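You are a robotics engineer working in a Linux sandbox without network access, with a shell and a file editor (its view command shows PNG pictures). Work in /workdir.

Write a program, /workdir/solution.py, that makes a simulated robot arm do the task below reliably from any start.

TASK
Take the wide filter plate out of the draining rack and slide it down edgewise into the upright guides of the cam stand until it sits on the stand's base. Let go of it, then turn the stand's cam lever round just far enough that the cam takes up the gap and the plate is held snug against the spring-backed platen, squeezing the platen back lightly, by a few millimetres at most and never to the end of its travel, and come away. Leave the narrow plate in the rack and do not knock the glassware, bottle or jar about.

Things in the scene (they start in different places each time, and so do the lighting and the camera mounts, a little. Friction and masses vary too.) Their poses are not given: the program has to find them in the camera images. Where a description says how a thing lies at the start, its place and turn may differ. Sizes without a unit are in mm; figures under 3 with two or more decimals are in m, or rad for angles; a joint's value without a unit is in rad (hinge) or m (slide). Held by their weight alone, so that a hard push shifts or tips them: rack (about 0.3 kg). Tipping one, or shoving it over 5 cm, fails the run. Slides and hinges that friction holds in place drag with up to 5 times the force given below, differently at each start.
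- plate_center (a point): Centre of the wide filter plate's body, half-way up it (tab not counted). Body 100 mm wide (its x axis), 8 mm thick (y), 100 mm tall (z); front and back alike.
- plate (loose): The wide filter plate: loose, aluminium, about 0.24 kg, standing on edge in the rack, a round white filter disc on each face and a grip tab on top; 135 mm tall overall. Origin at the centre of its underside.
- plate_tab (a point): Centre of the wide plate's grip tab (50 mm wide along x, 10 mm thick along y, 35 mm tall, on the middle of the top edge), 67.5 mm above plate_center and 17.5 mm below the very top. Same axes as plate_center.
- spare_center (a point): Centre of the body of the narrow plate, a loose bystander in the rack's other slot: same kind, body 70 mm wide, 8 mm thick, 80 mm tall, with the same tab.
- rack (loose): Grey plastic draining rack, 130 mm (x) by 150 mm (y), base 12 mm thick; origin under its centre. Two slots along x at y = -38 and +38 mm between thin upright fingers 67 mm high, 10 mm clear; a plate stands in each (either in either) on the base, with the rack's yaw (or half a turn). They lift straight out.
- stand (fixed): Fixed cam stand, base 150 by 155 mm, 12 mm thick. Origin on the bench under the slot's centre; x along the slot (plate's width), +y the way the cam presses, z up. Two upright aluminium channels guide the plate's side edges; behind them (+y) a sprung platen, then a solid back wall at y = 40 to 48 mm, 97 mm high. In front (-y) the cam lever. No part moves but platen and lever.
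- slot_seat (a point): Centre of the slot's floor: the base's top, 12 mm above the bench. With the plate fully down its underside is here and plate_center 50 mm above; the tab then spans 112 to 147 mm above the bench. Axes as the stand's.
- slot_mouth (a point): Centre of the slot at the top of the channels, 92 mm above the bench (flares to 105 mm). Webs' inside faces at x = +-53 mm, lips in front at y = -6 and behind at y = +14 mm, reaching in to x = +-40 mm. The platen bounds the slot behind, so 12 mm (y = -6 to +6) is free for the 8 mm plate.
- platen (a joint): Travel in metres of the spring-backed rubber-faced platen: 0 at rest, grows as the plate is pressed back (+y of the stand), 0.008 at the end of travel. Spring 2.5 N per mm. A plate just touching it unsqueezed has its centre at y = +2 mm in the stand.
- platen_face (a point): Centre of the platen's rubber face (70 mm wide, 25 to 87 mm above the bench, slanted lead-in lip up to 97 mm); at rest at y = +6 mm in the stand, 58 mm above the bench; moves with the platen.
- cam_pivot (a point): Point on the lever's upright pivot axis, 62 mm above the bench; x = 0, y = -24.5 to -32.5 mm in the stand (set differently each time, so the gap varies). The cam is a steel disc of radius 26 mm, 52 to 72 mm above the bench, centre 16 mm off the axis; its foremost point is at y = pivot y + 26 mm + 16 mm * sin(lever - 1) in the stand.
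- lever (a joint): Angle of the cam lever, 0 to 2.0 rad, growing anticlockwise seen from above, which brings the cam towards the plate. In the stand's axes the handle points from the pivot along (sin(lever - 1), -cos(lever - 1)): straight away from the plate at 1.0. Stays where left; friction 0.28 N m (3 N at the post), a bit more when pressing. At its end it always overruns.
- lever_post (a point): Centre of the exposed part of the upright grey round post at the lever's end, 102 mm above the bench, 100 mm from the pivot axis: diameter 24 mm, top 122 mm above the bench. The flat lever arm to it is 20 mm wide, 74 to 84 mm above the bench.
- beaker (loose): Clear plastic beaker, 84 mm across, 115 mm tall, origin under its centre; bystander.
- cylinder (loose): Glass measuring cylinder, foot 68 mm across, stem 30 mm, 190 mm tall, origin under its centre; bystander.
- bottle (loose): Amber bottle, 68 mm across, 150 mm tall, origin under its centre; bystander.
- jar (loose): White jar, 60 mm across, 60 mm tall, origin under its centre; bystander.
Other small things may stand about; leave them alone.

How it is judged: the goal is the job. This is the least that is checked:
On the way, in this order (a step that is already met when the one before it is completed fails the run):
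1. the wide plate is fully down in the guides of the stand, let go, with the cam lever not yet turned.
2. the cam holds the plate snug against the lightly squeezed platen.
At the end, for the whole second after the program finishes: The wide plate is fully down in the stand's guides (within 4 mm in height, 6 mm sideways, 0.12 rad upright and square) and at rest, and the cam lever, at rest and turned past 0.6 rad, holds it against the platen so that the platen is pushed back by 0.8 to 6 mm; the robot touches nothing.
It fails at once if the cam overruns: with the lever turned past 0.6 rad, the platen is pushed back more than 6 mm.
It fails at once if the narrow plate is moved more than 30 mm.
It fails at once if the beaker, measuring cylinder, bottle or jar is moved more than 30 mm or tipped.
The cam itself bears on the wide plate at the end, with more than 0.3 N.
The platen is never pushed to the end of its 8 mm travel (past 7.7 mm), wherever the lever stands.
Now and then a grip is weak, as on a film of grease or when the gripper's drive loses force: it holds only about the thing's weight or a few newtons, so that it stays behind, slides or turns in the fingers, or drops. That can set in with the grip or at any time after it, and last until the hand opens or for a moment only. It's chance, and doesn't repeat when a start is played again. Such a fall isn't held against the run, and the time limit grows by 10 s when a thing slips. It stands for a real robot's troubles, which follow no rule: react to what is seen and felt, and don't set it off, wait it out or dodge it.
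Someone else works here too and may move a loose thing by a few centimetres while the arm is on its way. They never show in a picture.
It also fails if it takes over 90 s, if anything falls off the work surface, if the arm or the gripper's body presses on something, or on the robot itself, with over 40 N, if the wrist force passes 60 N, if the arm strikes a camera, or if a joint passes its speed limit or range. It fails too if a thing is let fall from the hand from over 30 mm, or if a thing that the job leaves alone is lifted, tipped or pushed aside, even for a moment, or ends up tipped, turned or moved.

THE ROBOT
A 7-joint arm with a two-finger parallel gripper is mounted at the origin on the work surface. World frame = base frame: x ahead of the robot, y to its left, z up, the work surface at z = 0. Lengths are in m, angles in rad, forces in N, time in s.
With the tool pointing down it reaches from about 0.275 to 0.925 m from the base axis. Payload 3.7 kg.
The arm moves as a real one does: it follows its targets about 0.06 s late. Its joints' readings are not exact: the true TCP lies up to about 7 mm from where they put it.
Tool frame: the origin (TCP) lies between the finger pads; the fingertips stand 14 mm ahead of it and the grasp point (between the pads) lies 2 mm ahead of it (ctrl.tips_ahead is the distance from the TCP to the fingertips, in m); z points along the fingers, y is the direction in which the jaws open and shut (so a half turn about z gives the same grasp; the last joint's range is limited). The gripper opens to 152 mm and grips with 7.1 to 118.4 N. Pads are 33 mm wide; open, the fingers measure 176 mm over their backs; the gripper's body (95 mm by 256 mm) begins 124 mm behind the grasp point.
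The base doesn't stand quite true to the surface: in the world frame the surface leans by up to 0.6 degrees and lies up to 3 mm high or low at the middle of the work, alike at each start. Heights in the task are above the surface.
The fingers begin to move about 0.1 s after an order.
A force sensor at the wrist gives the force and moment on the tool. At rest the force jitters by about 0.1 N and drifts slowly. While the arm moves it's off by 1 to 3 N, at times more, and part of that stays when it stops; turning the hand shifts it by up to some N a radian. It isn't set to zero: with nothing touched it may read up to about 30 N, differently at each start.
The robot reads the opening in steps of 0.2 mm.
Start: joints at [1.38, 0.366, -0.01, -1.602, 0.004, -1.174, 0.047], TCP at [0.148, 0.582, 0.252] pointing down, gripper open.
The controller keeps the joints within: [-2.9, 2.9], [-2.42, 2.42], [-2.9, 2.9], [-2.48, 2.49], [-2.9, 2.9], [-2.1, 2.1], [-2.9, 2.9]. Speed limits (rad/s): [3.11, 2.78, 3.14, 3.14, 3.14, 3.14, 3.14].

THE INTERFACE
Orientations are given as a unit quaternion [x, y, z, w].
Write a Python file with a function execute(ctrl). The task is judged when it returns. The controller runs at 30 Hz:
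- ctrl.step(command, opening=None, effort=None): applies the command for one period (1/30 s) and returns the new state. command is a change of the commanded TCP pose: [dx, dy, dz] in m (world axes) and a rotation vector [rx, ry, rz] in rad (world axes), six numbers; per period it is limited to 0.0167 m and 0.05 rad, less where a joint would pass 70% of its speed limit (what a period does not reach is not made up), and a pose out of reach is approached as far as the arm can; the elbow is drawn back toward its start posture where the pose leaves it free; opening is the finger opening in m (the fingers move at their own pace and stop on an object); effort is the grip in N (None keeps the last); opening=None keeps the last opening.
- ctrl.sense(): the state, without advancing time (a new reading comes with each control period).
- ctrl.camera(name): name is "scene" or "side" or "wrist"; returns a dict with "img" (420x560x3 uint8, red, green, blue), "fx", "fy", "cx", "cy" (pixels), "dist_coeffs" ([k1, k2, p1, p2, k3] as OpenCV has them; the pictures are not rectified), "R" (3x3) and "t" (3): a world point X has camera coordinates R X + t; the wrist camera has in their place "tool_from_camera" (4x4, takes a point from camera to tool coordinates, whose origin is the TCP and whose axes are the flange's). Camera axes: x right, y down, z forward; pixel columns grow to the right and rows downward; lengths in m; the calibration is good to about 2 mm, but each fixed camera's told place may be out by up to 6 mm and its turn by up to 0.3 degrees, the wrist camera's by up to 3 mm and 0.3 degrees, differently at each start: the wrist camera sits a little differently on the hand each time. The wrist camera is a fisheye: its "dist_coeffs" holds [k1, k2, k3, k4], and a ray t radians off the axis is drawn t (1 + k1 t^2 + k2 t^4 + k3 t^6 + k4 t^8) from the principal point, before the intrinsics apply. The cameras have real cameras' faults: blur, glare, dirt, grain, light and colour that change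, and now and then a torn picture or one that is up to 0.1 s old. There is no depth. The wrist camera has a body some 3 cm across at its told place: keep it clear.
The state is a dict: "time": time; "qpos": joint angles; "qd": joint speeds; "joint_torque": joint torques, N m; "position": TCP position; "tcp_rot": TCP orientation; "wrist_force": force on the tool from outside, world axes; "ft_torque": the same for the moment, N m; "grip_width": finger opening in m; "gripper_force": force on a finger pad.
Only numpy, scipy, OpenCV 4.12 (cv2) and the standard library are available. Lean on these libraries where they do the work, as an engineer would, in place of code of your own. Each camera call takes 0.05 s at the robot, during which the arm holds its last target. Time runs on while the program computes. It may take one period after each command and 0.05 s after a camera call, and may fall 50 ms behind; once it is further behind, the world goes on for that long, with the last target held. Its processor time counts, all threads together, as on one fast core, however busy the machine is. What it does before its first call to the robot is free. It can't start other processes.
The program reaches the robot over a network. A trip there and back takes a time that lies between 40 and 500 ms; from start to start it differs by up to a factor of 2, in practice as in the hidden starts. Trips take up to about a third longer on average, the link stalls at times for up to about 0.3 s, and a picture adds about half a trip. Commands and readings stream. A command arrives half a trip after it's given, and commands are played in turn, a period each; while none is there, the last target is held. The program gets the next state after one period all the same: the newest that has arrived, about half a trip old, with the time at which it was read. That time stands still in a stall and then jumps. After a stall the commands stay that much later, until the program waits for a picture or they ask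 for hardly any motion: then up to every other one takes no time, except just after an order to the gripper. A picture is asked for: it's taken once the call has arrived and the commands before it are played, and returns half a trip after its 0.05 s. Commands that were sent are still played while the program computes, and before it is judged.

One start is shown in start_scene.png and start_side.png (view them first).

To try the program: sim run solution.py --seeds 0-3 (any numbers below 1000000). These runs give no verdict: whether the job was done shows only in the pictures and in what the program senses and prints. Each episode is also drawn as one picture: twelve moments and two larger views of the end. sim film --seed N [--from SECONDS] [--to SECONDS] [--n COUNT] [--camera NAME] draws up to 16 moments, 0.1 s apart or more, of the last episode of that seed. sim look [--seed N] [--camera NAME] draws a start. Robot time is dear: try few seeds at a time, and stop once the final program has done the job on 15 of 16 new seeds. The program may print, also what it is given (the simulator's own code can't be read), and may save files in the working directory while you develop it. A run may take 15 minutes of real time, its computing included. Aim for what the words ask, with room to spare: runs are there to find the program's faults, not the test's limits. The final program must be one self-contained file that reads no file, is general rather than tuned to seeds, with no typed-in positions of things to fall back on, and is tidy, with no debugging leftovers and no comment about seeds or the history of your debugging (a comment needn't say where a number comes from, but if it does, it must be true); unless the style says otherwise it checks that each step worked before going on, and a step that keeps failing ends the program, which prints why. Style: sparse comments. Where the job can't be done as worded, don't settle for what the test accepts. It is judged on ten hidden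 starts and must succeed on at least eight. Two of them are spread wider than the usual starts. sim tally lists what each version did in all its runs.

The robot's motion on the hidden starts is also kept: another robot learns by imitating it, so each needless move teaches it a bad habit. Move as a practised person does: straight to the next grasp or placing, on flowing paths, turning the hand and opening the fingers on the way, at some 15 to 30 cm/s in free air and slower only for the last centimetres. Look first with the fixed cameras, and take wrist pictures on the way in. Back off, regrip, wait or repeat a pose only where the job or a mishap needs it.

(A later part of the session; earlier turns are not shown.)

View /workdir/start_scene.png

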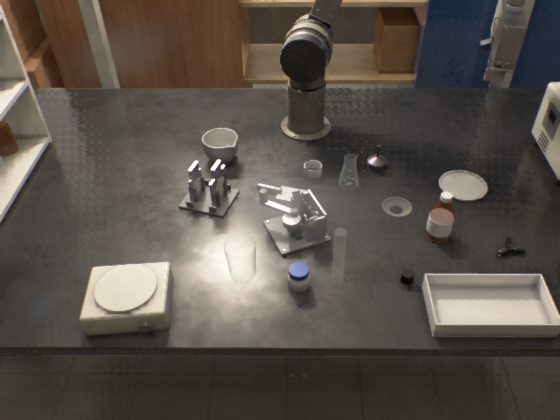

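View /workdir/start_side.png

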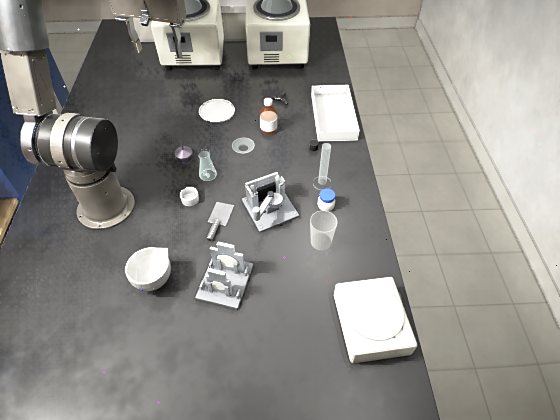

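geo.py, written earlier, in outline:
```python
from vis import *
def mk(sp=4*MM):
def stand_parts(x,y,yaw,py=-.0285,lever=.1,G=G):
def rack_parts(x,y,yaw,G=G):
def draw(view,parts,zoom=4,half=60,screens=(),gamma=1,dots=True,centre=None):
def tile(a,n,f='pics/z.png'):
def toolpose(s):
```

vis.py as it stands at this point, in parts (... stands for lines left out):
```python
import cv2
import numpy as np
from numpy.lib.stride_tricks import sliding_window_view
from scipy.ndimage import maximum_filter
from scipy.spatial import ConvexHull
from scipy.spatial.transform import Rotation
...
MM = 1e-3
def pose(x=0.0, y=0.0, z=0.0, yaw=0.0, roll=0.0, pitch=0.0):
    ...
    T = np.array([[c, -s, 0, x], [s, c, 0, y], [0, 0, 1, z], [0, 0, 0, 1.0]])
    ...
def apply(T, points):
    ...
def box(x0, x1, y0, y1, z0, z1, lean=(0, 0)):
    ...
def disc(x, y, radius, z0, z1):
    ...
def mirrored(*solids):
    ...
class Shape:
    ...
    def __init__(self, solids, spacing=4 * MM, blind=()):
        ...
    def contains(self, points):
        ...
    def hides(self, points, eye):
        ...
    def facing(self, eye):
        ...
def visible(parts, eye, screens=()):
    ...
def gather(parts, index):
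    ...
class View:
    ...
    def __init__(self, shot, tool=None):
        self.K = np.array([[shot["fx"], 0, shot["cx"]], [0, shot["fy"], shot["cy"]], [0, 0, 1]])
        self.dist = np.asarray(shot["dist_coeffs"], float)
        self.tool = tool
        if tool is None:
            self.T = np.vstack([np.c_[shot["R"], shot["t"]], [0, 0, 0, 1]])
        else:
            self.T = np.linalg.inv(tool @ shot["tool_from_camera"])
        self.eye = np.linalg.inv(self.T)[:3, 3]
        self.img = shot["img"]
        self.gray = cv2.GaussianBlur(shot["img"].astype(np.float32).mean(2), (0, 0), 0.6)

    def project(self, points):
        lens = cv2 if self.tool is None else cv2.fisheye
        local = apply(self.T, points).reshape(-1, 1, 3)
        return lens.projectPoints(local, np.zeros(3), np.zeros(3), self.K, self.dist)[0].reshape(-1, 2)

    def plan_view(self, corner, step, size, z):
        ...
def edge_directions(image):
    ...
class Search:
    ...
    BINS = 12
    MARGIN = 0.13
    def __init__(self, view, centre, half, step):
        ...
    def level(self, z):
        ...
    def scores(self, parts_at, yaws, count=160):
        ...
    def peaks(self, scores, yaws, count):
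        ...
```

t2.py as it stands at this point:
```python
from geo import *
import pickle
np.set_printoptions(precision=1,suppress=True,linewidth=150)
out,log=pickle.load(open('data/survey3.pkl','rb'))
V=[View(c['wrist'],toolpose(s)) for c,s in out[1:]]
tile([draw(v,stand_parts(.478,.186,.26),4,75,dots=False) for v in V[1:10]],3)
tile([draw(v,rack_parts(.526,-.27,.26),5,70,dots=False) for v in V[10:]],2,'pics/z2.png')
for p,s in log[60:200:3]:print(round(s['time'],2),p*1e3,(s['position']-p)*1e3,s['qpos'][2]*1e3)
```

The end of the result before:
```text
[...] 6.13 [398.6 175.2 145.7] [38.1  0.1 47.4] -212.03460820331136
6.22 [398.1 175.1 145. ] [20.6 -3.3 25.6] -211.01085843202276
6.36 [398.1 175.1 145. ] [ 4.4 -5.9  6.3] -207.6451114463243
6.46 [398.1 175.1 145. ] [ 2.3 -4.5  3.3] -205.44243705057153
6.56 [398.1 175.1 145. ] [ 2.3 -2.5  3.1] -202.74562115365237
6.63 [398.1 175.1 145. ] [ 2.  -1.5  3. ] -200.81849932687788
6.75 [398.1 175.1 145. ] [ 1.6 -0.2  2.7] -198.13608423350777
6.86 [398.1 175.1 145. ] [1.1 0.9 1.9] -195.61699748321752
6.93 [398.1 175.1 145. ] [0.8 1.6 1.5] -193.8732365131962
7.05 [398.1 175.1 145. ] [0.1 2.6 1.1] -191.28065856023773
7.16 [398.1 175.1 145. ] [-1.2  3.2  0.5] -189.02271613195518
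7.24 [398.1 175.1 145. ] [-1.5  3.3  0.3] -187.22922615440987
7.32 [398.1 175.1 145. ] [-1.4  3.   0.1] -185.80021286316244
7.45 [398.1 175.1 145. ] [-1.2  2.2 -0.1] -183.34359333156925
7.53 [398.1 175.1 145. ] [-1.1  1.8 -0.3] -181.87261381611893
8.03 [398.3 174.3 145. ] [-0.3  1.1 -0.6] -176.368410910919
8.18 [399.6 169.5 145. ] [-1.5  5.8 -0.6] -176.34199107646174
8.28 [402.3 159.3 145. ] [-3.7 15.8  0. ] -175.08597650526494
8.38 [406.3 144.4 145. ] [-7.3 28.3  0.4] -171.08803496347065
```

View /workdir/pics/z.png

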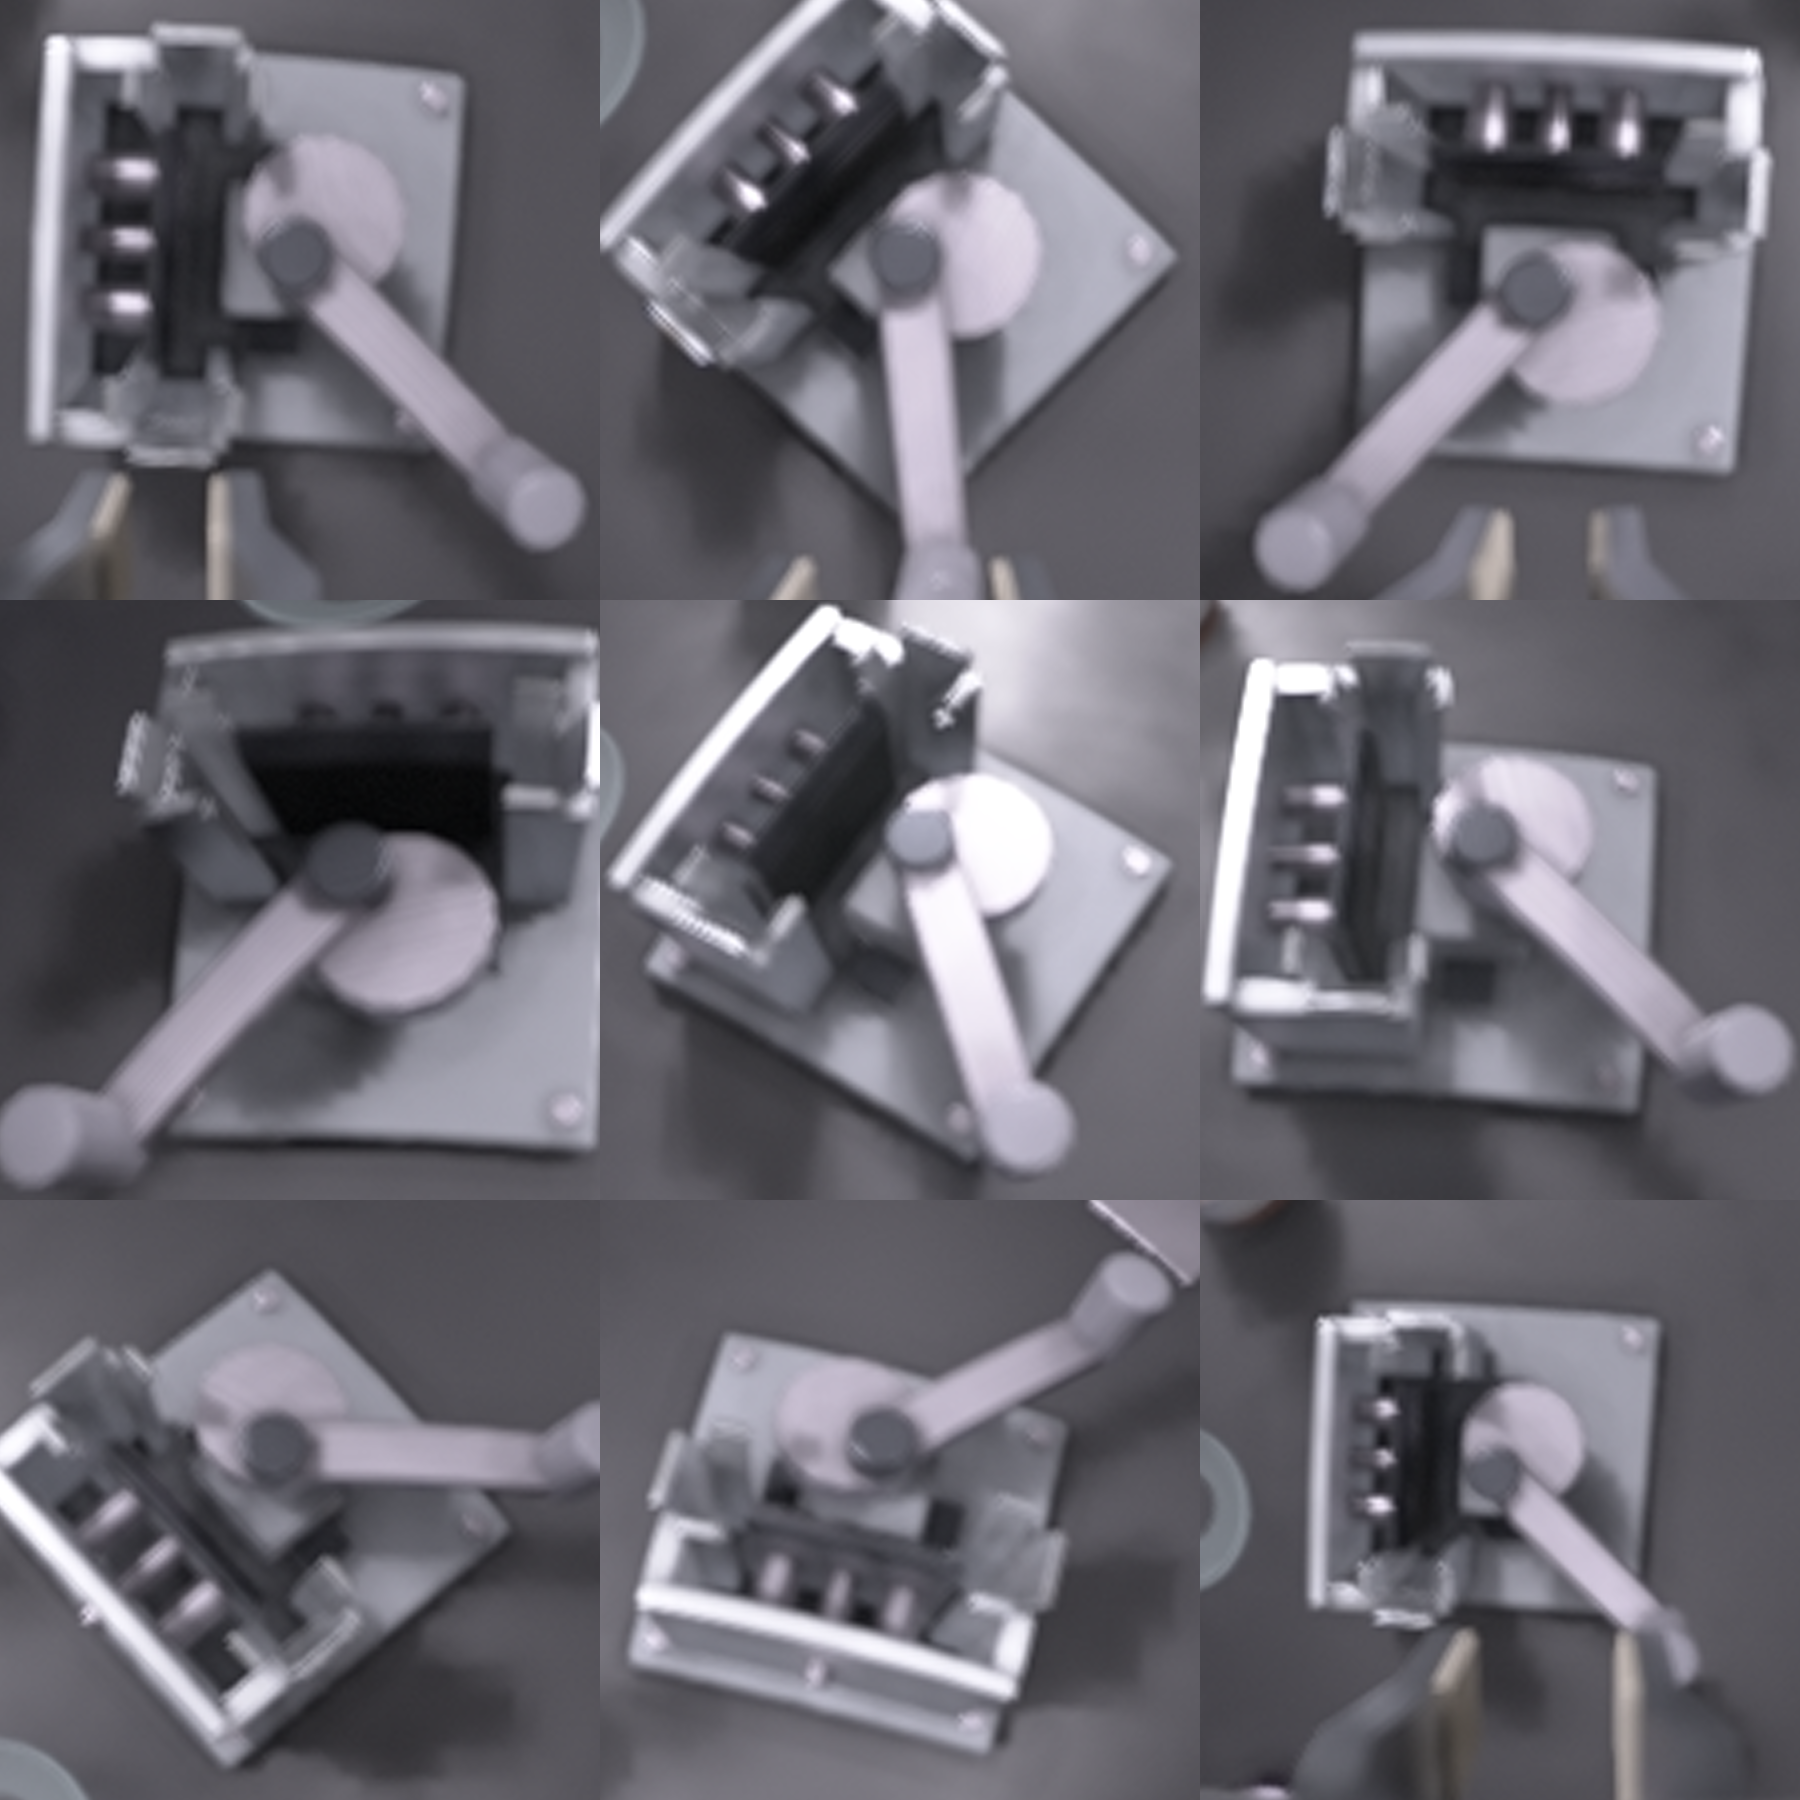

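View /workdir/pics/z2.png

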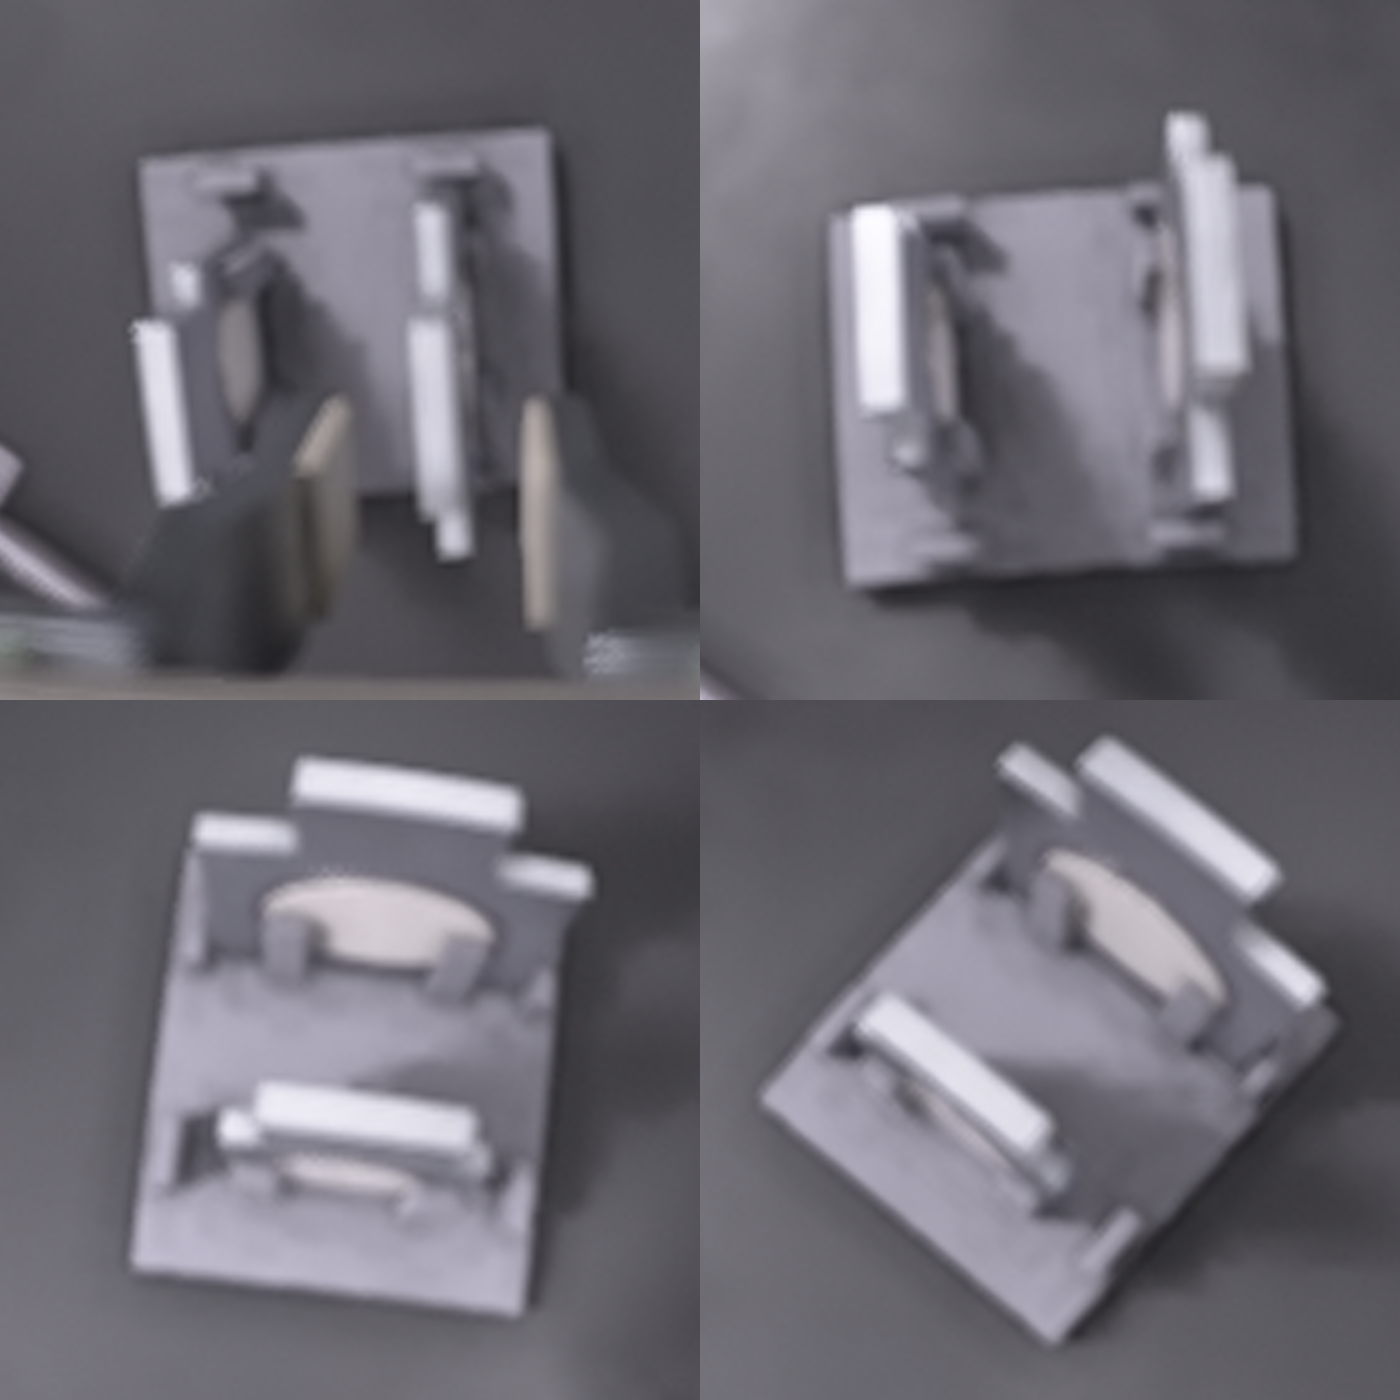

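```bash
cd /workdir; cat >> vis.py <<'E'


def edge_offsets(view, points, tangents, offsets):
    """Pixels, normals, and how strongly the picture shows an edge at each offset along the normals."""
    uv, ahead = np.split(view.project(np.vstack([points, points + MM * tangents])), 2)
    along = ahead - uv
    length = np.linalg.norm(along, axis=1, keepdims=True) + 1e-9
    along /= length
    normal = along[:, ::-1] * (1, -1)
    grid = (uv[:, None] + offsets[:, None] * normal[:, None]).astype(np.float32)
    gradient = sum(cv2.remap(view.gradient, grid + (k * along[:, None]).astype(np.float32), None, cv2.INTER_CUBIC) for k in (-1, 0, 1)) / 3
    across = np.abs((gradient * normal[:, None]).sum(2))
    aligned = across ** 2 / ((gradient ** 2).sum(2) + 1e-6)
    strength = across ** 2 / (across ** 2 + view.noise ** 2 + 0.15 * across.max(1, keepdims=True) ** 2) * aligned ** 4
    strength[:, 1:-1] *= (across[:, 1:-1] > across[:, :-2]) & (across[:, 1:-1] >= across[:, 2:])
    strength[:, [0, -1]] = 0
    return uv, normal, strength, length[:, 0]


def fit(views, scene, start, prior, slack=0.0, widths=(2.5, 1.2, 0.7), screens=lambda view: (), debug=None):
    """Moves the parameters named in prior until the scene's edges lie on the pictures' edges."""
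    names = list(prior)
    n = len(names)
    sigma = np.r_[list(prior.values()), np.full(3 * len(views), slack)]
    x = np.zeros(len(sigma))
    values = lambda x: {**start, **{k: start[k] + v for k, v in zip(names, x * sigma)}}
    for width in widths:
        offsets = np.arange(-3 * width - 1, 3 * width + 1.1, 0.25)
        parts = scene(values(x))
        nudged = [scene(values(x + 0.01 * e)) for e in np.eye(len(x))[:n]]
        rows, strengths, weights, owners = [], [], [], []
        for k, view in enumerate(views):
            own = slice(n + 3 * k, n + 3 * k + 3)
            shift = x[own] * slack
            index = visible(parts, view.eye - shift, screens(view))
            points, tangents = gather(parts, index)
            uv, normal, strength, length = edge_offsets(view, points + shift, tangents, offsets)
            slope = np.stack([((view.project(points + shift + MM * e) - uv) * normal).sum(1) / MM for e in np.eye(3)], 1)
            J = np.zeros((len(uv), len(x)))
            J[:, :n] = np.stack([((gather(moved, index)[0] - points) * slope).sum(1) / 0.01 for moved in nudged], 1)
            J[:, own] = slope * slack
            rows.append(J)
            strengths.append(strength)
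            weights.append(np.minimum(length, 1.0) * view.clear(uv))
            owners.append(np.concatenate([np.full(len(i), m) for m, i in enumerate(index)]))
            if debug is not None: debug[k] = (index, uv, normal, strength, offsets, slope, weights[-1], shift)
        J, strength, weight = np.vstack(rows), np.vstack(strengths), np.concatenate(weights)
        step = np.zeros(len(x))
        for _ in range(8):
            match = strength * np.exp(-0.5 * ((offsets - (J @ step)[:, None]) / width) ** 2)
            support = match.sum(1)
            w = weight * support / (support + 0.3) * np.minimum(support, 1) / (4 * width ** 2)
            H = J.T @ (J * w[:, None]) + np.eye(len(x))
            step = np.linalg.solve(H, J.T @ (w * (match @ offsets) / (support + 1e-9)) - x)
        x += step
    owner = np.concatenate(owners)
    good = weight * np.minimum(support, 1)
    quality = [good[owner == m].sum() / (weight[owner == m].sum() + 1e-9) for m in range(len(parts))]
    spread = dict(zip(names, np.sqrt(np.diag(np.linalg.inv(H))) * sigma))
    return values(x), good.sum() / (weight.sum() + 1e-9), quality, spread, (x * sigma)[n:].reshape(-1, 3)
E
python3 - <<'E'
s=open('vis.py').read()
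s=s.replace('''(0, 0), 0.6)

''','''(0, 0), 0.6)
        self.gradient = np.dstack([cv2.Scharr(self.gray, -1, 1, 0), cv2.Scharr(self.gray, -1, 0, 1)]) / 32
        self.noise = 1.0 + 2 * np.median(np.abs(self.gradient[60:260:2, 140:420:2]))

    def clear(self, uv):
        return np.all((uv > 3) & (uv < np.array(self.gray.shape[::-1]) - 4), axis=1) & ((uv[:, 1] < 258) | (self.tool is None))

''')
open('vis.py','w').write(s)
E
cat > t3.py <<'E'
from geo import *
import pickle,time
np.set_printoptions(precision=1,suppress=True,linewidth=150)
out,log=pickle.load(open('data/survey3.pkl','rb'))
V=[View(c['wrist'],toolpose(s)) for c,s in out[1:]]
def sc(p):
    T=pose(p['x'],p['y'],p['z'],p['yaw'],p['roll'],p['pitch'])
    return [(G['stand'],T),(G['platen'],T),(G['lever'],T@pose(0,p['py'],0,p['lever']-1))]
ims=[]
for v in V[1:10]:
    p=dict(x=.478,y=.186,z=0,yaw=.26,roll=0,pitch=0,py=-.0285,lever=.1)
    t=time.process_time()
    p,q,qq,sp,_=fit([v],sc,p,dict(x=.01,y=.01,z=.004,yaw=.1,roll=.005,pitch=.005,py=.003,lever=.2),widths=(5,4,2.5,1.2,.7))
    print(round(time.process_time()-t,2),np.array(list(p.values()))*1e3,round(q,2),np.array(qq)*100,np.array(list(sp.values()))*1e3)
    ims.append(draw(v,sc(p),4,75))
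tile(ims,3)
E
export OMP_NUM_THREADS=1; python3 t3.py
```

View /workdir/pics/z.png

```text
0.09 [475.4 189.6  -0.8 197.9   1.7   0.  -30.7 283.8] 0.4 [41.1 11.4 49.7] [ 0.5  0.4  1.5  6.5  4.3  4.6  0.6 10.3]
0.1 [476.3 190.2   1.9 198.1   0.7   0.5 -29.7 287.9] 0.43 [42.6 32.5 49.8] [ 0.4  0.4  1.3  6.3  4.4  4.5  0.7 10.5]
0.1 [476.  188.    0.5 193.6   1.1  -0.  -29.7 285.8] 0.43 [42.6 20.4 51.9] [ 0.4  0.4  1.4  6.2  4.3  4.5  0.7 10.4]
0.11 [475.8 191.2   1.4 204.5   2.5   0.1 -30.1 265.1] 0.4 [46.1 26.1 35.7] [ 0.4  0.4  0.8  5.2  4.5  4.3  0.6 10.1]
0.12 [476.9 190.5   1.7 197.    2.2  -0.1 -31.5 288.5] 0.42 [44.2 21.4 46.6] [ 0.4  0.5  1.2  6.5  4.6  4.2  0.7 11. ]
0.13 [477.5 192.    4.2 196.3   0.8   0.3 -29.8 294.9] 0.33 [36.3 21.5 30.8] [ 0.5  0.5  1.5  6.2  4.6  4.5  0.8 12.4]
0.11 [473.2 188.5   3.  192.1   0.6   0.7 -30.1 291.4] 0.35 [36.2 11.2 39.4] [ 0.5  0.5  1.7  7.2  4.7  4.5  0.9 12.3]
0.11 [473.4 190.2   4.4 200.4   2.2  -0.6 -29.7 277.9] 0.33 [29.6 27.2 42.1] [ 0.5  0.6  1.7  7.3  4.5  4.5  0.8 12.2]
0.09 [475.9 190.7   0.1 198.    1.4  -0.4 -29.8 284.2] 0.41 [44.1 13.7 46.1] [ 0.6  0.6  2.1  9.8  4.7  4.7  0.9 16.4]
```

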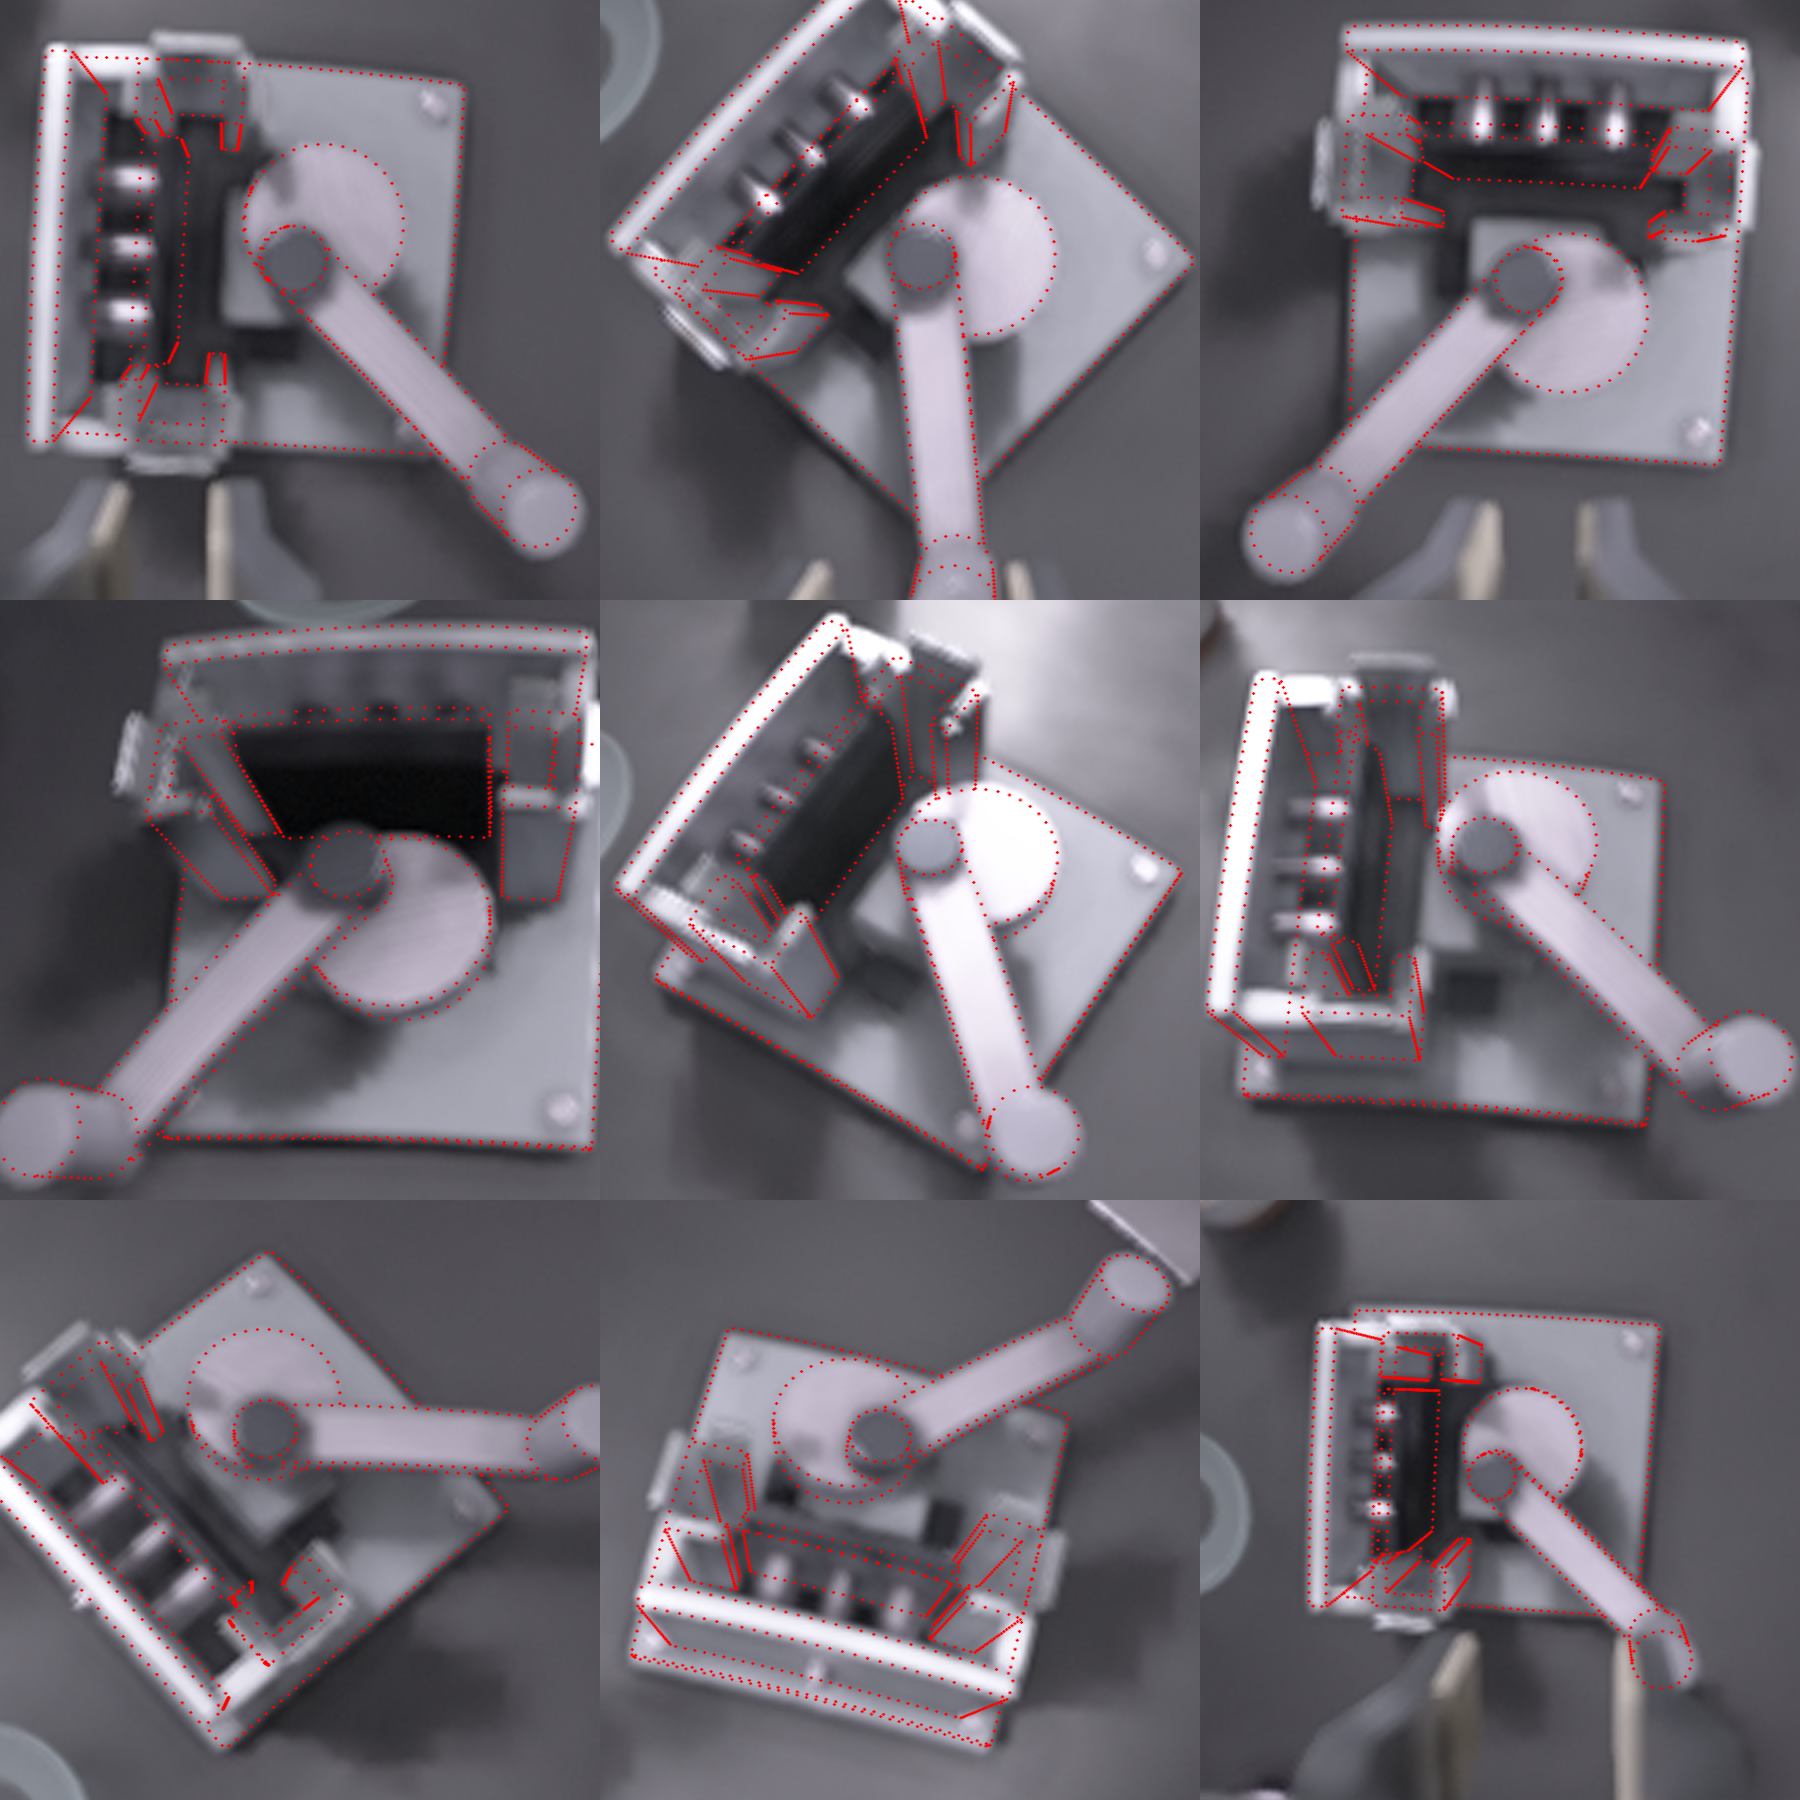

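```bash
cd /workdir; python3 - <<'E'
s=open('vis.py').read()
s=s.replace('''    across = np.abs((gradient * normal[:, None]).sum(2))
''','''    rise = (gradient * normal[:, None]).sum(2)
    across = np.abs(rise)
''').replace("return uv, normal, strength, length[:, 0]","return uv, normal, strength * np.sign(rise), length[:, 0]")
s=s.replace("np.full(3 * len(views), slack)]","np.tile([slack, slack, slack, BLOOM], len(views))]")
s=s.replace("own = slice(n + 3 * k, n + 3 * k + 3)","own = slice(n + 4 * k, n + 4 * k + 3)")
s=s.replace("            rows.append(J)\n","            rows.append(J)\n            blooms += [own.stop] * len(J)\n").replace("rows, strengths, weights, owners = [], [], [], []","rows, strengths, weights, owners, blooms = [], [], [], [], []")
s=s.replace('''            match = strength * np.exp(-0.5 * ((offsets - (J @ step)[:, None]) / width) ** 2)
            support = match.sum(1)
''','''            miss = offsets - (J0 @ step)[:, None] + sign * BLOOM * (x + step)[blooms][:, None]
            match = strength * np.exp(-0.5 * (miss / width) ** 2)
            support = match.sum(1)
            J[np.arange(len(J)), blooms] = -BLOOM * (match * sign).sum(1) / (support + 1e-9)
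''').replace("step = np.linalg.solve(H, J.T @ (w * (match @ offsets) / (support + 1e-9)) - x)","step += np.linalg.solve(H, J.T @ (w * (match * miss).sum(1) / (support + 1e-9)) - x - step)")
s=s.replace("        step = np.zeros(len(x))\n","        J0, sign, strength = J.copy(), np.sign(strength), np.abs(strength)\n        step = np.zeros(len(x))\n").replace("reshape(-1, 3)\n","reshape(-1, 4)\n").replace("MM = 1e-3\n","MM = 1e-3\nBLOOM = 0.4\n")
open('vis.py','w').write(s)
E
cat > ba.py <<'E'
from geo import *
import pickle,copy
np.set_printoptions(precision=1,suppress=True,linewidth=170)
def deform(base,old,new):
    s=copy.copy(base);s.points=base.points.copy()
    for k,(a,b) in enumerate(zip(old,new)):
        if np.allclose(a,b,atol=1e-9,rtol=0):continue
        A=np.linalg.lstsq(np.c_[a,np.ones(len(a))],b,rcond=None)[0];m=base.solid==k
        s.points[m]=np.c_[base.points[m],np.ones(m.sum())]@A
    return s
def solids(g):
    globals().update(g)
    return dict(stand=[box(-bw,bw,b0,b1,0,12),box(-ww,ww,40,48,12,97),
      *mirrored(box(53,cx,cf,cb,12,92),box(40,53,cf,-6,12,92),box(40,53,14,cb,12,92),box(sx0,sx1,cb,40,12,sz),
        box(53,53+ft,fy0,fy1,92,105,(fl,0)),box(40,gx,-6-gt,-6,92,gz,(0,-gl)),box(40,gx,14,14+gt,92,gz,(0,gl)),disc(tx,ty,tr,12,tz))],
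      platen=[box(-35,35,6,6+pt,25,87),box(-35,35,6,6+lt,87,97,(0,ll))],
      block=[box(-kx,kx,k0,k1,12,kz)],
      lever=[disc(16,0,cr,52,72),box(-aw,aw,-100,0,74,84),disc(0,-pl,pr,74,122),disc(0,0,hr,72,hz)])
g=dict(bw=75,b0=-100,b1=55,ww=60,cx=59,cf=-11,cb=19,sx0=52,sx1=60,sz=92,ft=4,fy0=-10,fy1=18,fl=7,gx=56,gt=4,gz=105,gl=6,tx=63,ty=-88,tr=5,tz=15,pt=8,lt=3,ll=5,kx=22,k0=-18,k1=18,kz=48,cr=26,aw=10,pl=100,pr=12,hr=10,hz=90,py=-30)
out,log=pickle.load(open('data/survey3.pkl','rb'))
V=[View(c['wrist'],toolpose(s)) for c,s in out[2:11]]
p0=dict(x=.476,y=.19,z=0,yaw=.2,roll=0,pitch=0,lever=.285);lev=.285
for it in range(4):
    S0=solids(g);B={k:Shape(v,3*MM) for k,v in S0.items()}
    def sc(p,geo=False):
        T=pose(p['x'],p['y'],p['z'],p['yaw'],p['roll'],p['pitch']);H=B
        if geo:
            S=solids({k:p[k] for k in g});H={k:deform(B[k],S0[k],S[k]) for k in B}
        return [(H['stand'],T),(H['platen'],T),(H['block'],T@pose(0,p['py']*MM)),(H['lever'],T@pose(0,p['py']*MM,0,p['lever']-1))]
    for v in V:
        p,q,qq,sp,sh=fit([v],sc,{**p0,**g,'lever':lev},dict(x=.01,y=.01,z=.004,yaw=.1,roll=.005,pitch=.005),widths=(4,2.5,1.2,.7) if it==0 else (1.2,.7))
        T=pose(p['x'],p['y'],p['z'],p['yaw'],p['roll'],p['pitch']);v.T=v.T@T;v.eye=np.linalg.inv(v.T)[:3,3]
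    p0=dict(x=0,y=0,z=0,yaw=0,roll=0,pitch=0)
    p,q,qq,sp,sh=fit(V,lambda p:sc(p,True),{**p0,**g,'lever':lev},{**{k:3. for k in g},'lever':.05},slack=.002,widths=(2,1.2,.7) if it<2 else (1.,.6))
    g={k:p[k] for k in g};lev=p['lever']
    print(round(q,2),np.array(qq)*100,sh[:,3]*10,' '.join(f'{k}={p[k]:.1f}({sp[k]:.1f})' for k in g))
S0=solids(g);B={k:Shape(v,3*MM) for k,v in S0.items()}
tile([draw(v,sc(p),4,75) for v in V],3)
E
export OMP_NUM_THREADS=1; python3 ba.py
```

View /workdir/pics/z.png

```text
0.49 [51.2 33.8 45.2 51.8] [-1.1 -0.6 -0.1  1.8  0.2 -0.7 -0.7 -0.7 -0.1] bw=75.5(0.2) b0=-98.6(0.3) b1=57.7(0.4) ww=60.9(0.5) cx=61.8(0.4) cf=-12.5(0.4) cb=20.1(0.8) sx0=52.4(0.4) sx1=62.8(0.4) sz=91.9(1.2) ft=5.2(0.4) fy0=-9.2(0.6) fy1=16.4(0.8) fl=6.2(0.3) gx=54.7(1.0) gt=5.4(0.9) gz=102.8(1.0) gl=5.3(0.9) tx=64.0(1.2) ty=-86.6(0.9) tr=4.8(1.0) tz=14.4(2.2) pt=7.6(1.0) lt=0.1(0.4) ll=3.4(0.3) kx=23.5(0.5) k0=-17.9(2.8) k1=19.9(0.4) kz=47.3(1.7) cr=26.1(0.2) aw=9.7(0.2) pl=102.0(0.4) pr=12.1(0.2) hr=10.7(0.3) hz=92.2(1.2) py=-29.6(0.2)
0.47 [49.5 27.4 45.6 52.1] [-0.9 -0.5  0.   1.9  0.6 -0.4 -0.8 -0.5 -0.3] bw=75.4(0.2) b0=-98.2(0.3) b1=57.6(0.4) ww=61.0(0.5) cx=61.8(0.4) cf=-12.2(0.4) cb=20.5(0.7) sx0=52.6(0.4) sx1=62.7(0.4) sz=91.6(1.1) ft=5.3(0.4) fy0=-9.0(0.6) fy1=15.5(0.6) fl=6.1(0.3) gx=55.5(0.6) gt=5.2(0.5) gz=103.1(0.8) gl=5.3(0.3) tx=64.9(0.5) ty=-86.0(0.5) tr=4.0(0.3) tz=14.4(1.8) pt=8.3(0.4) lt=0.0(0.4) ll=3.6(0.3) kx=23.5(0.4) k0=-17.7(2.7) k1=19.9(0.4) kz=47.2(1.6) cr=26.0(0.2) aw=9.6(0.1) pl=101.6(0.4) pr=12.1(0.2) hr=10.6(0.3) hz=92.6(1.2) py=-29.4(0.2)
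0.44 [46.8 26.  42.9 49. ] [-1.  -0.4 -0.   2.1  0.9 -0.5 -0.9 -0.  -0.4] bw=75.2(0.2) b0=-97.9(0.3) b1=57.8(0.4) ww=60.9(0.4) cx=61.7(0.4) cf=-12.0(0.4) cb=20.6(0.6) sx0=52.5(0.4) sx1=62.6(0.3) sz=91.2(1.1) ft=5.2(0.3) fy0=-8.8(0.5) fy1=15.1(0.6) fl=5.9(0.2) gx=55.8(0.5) gt=5.2(0.4) gz=103.2(0.7) gl=5.3(0.3) tx=64.9(0.4) ty=-85.9(0.4) tr=3.8(0.3) tz=14.4(1.6) pt=8.4(0.4) lt=-0.0(0.4) ll=3.7(0.3) kx=23.5(0.4) k0=-17.5(2.4) k1=19.8(0.3) kz=47.3(1.5) cr=25.9(0.2) aw=9.6(0.1) pl=101.4(0.3) pr=12.0(0.2) hr=10.7(0.3) hz=92.5(1.0) py=-29.2(0.2)
0.44 [47.2 25.9 43.1 48.9] [-0.9 -0.2  0.   2.2  0.8 -0.5 -0.9  0.  -0.4] bw=75.2(0.2) b0=-97.7(0.3) b1=57.7(0.4) ww=60.8(0.4) cx=61.6(0.4) cf=-11.9(0.4) cb=20.7(0.6) sx0=52.5(0.4) sx1=62.5(0.3) sz=91.1(1.1) ft=5.2(0.3) fy0=-8.7(0.5) fy1=15.0(0.5) fl=5.9(0.2) gx=55.9(0.5) gt=5.2(0.4) gz=103.3(0.7) gl=5.3(0.3) tx=65.0(0.4) ty=-85.9(0.4) tr=3.6(0.3) tz=13.8(1.6) pt=8.5(0.4) lt=0.0(0.4) ll=3.7(0.3) kx=23.4(0.4) k0=-17.4(2.3) k1=19.7(0.3) kz=47.4(1.5) cr=25.9(0.2) aw=9.6(0.1) pl=101.2(0.3) pr=12.0(0.2) hr=10.6(0.3) hz=92.5(1.0) py=-29.1(0.2)
```

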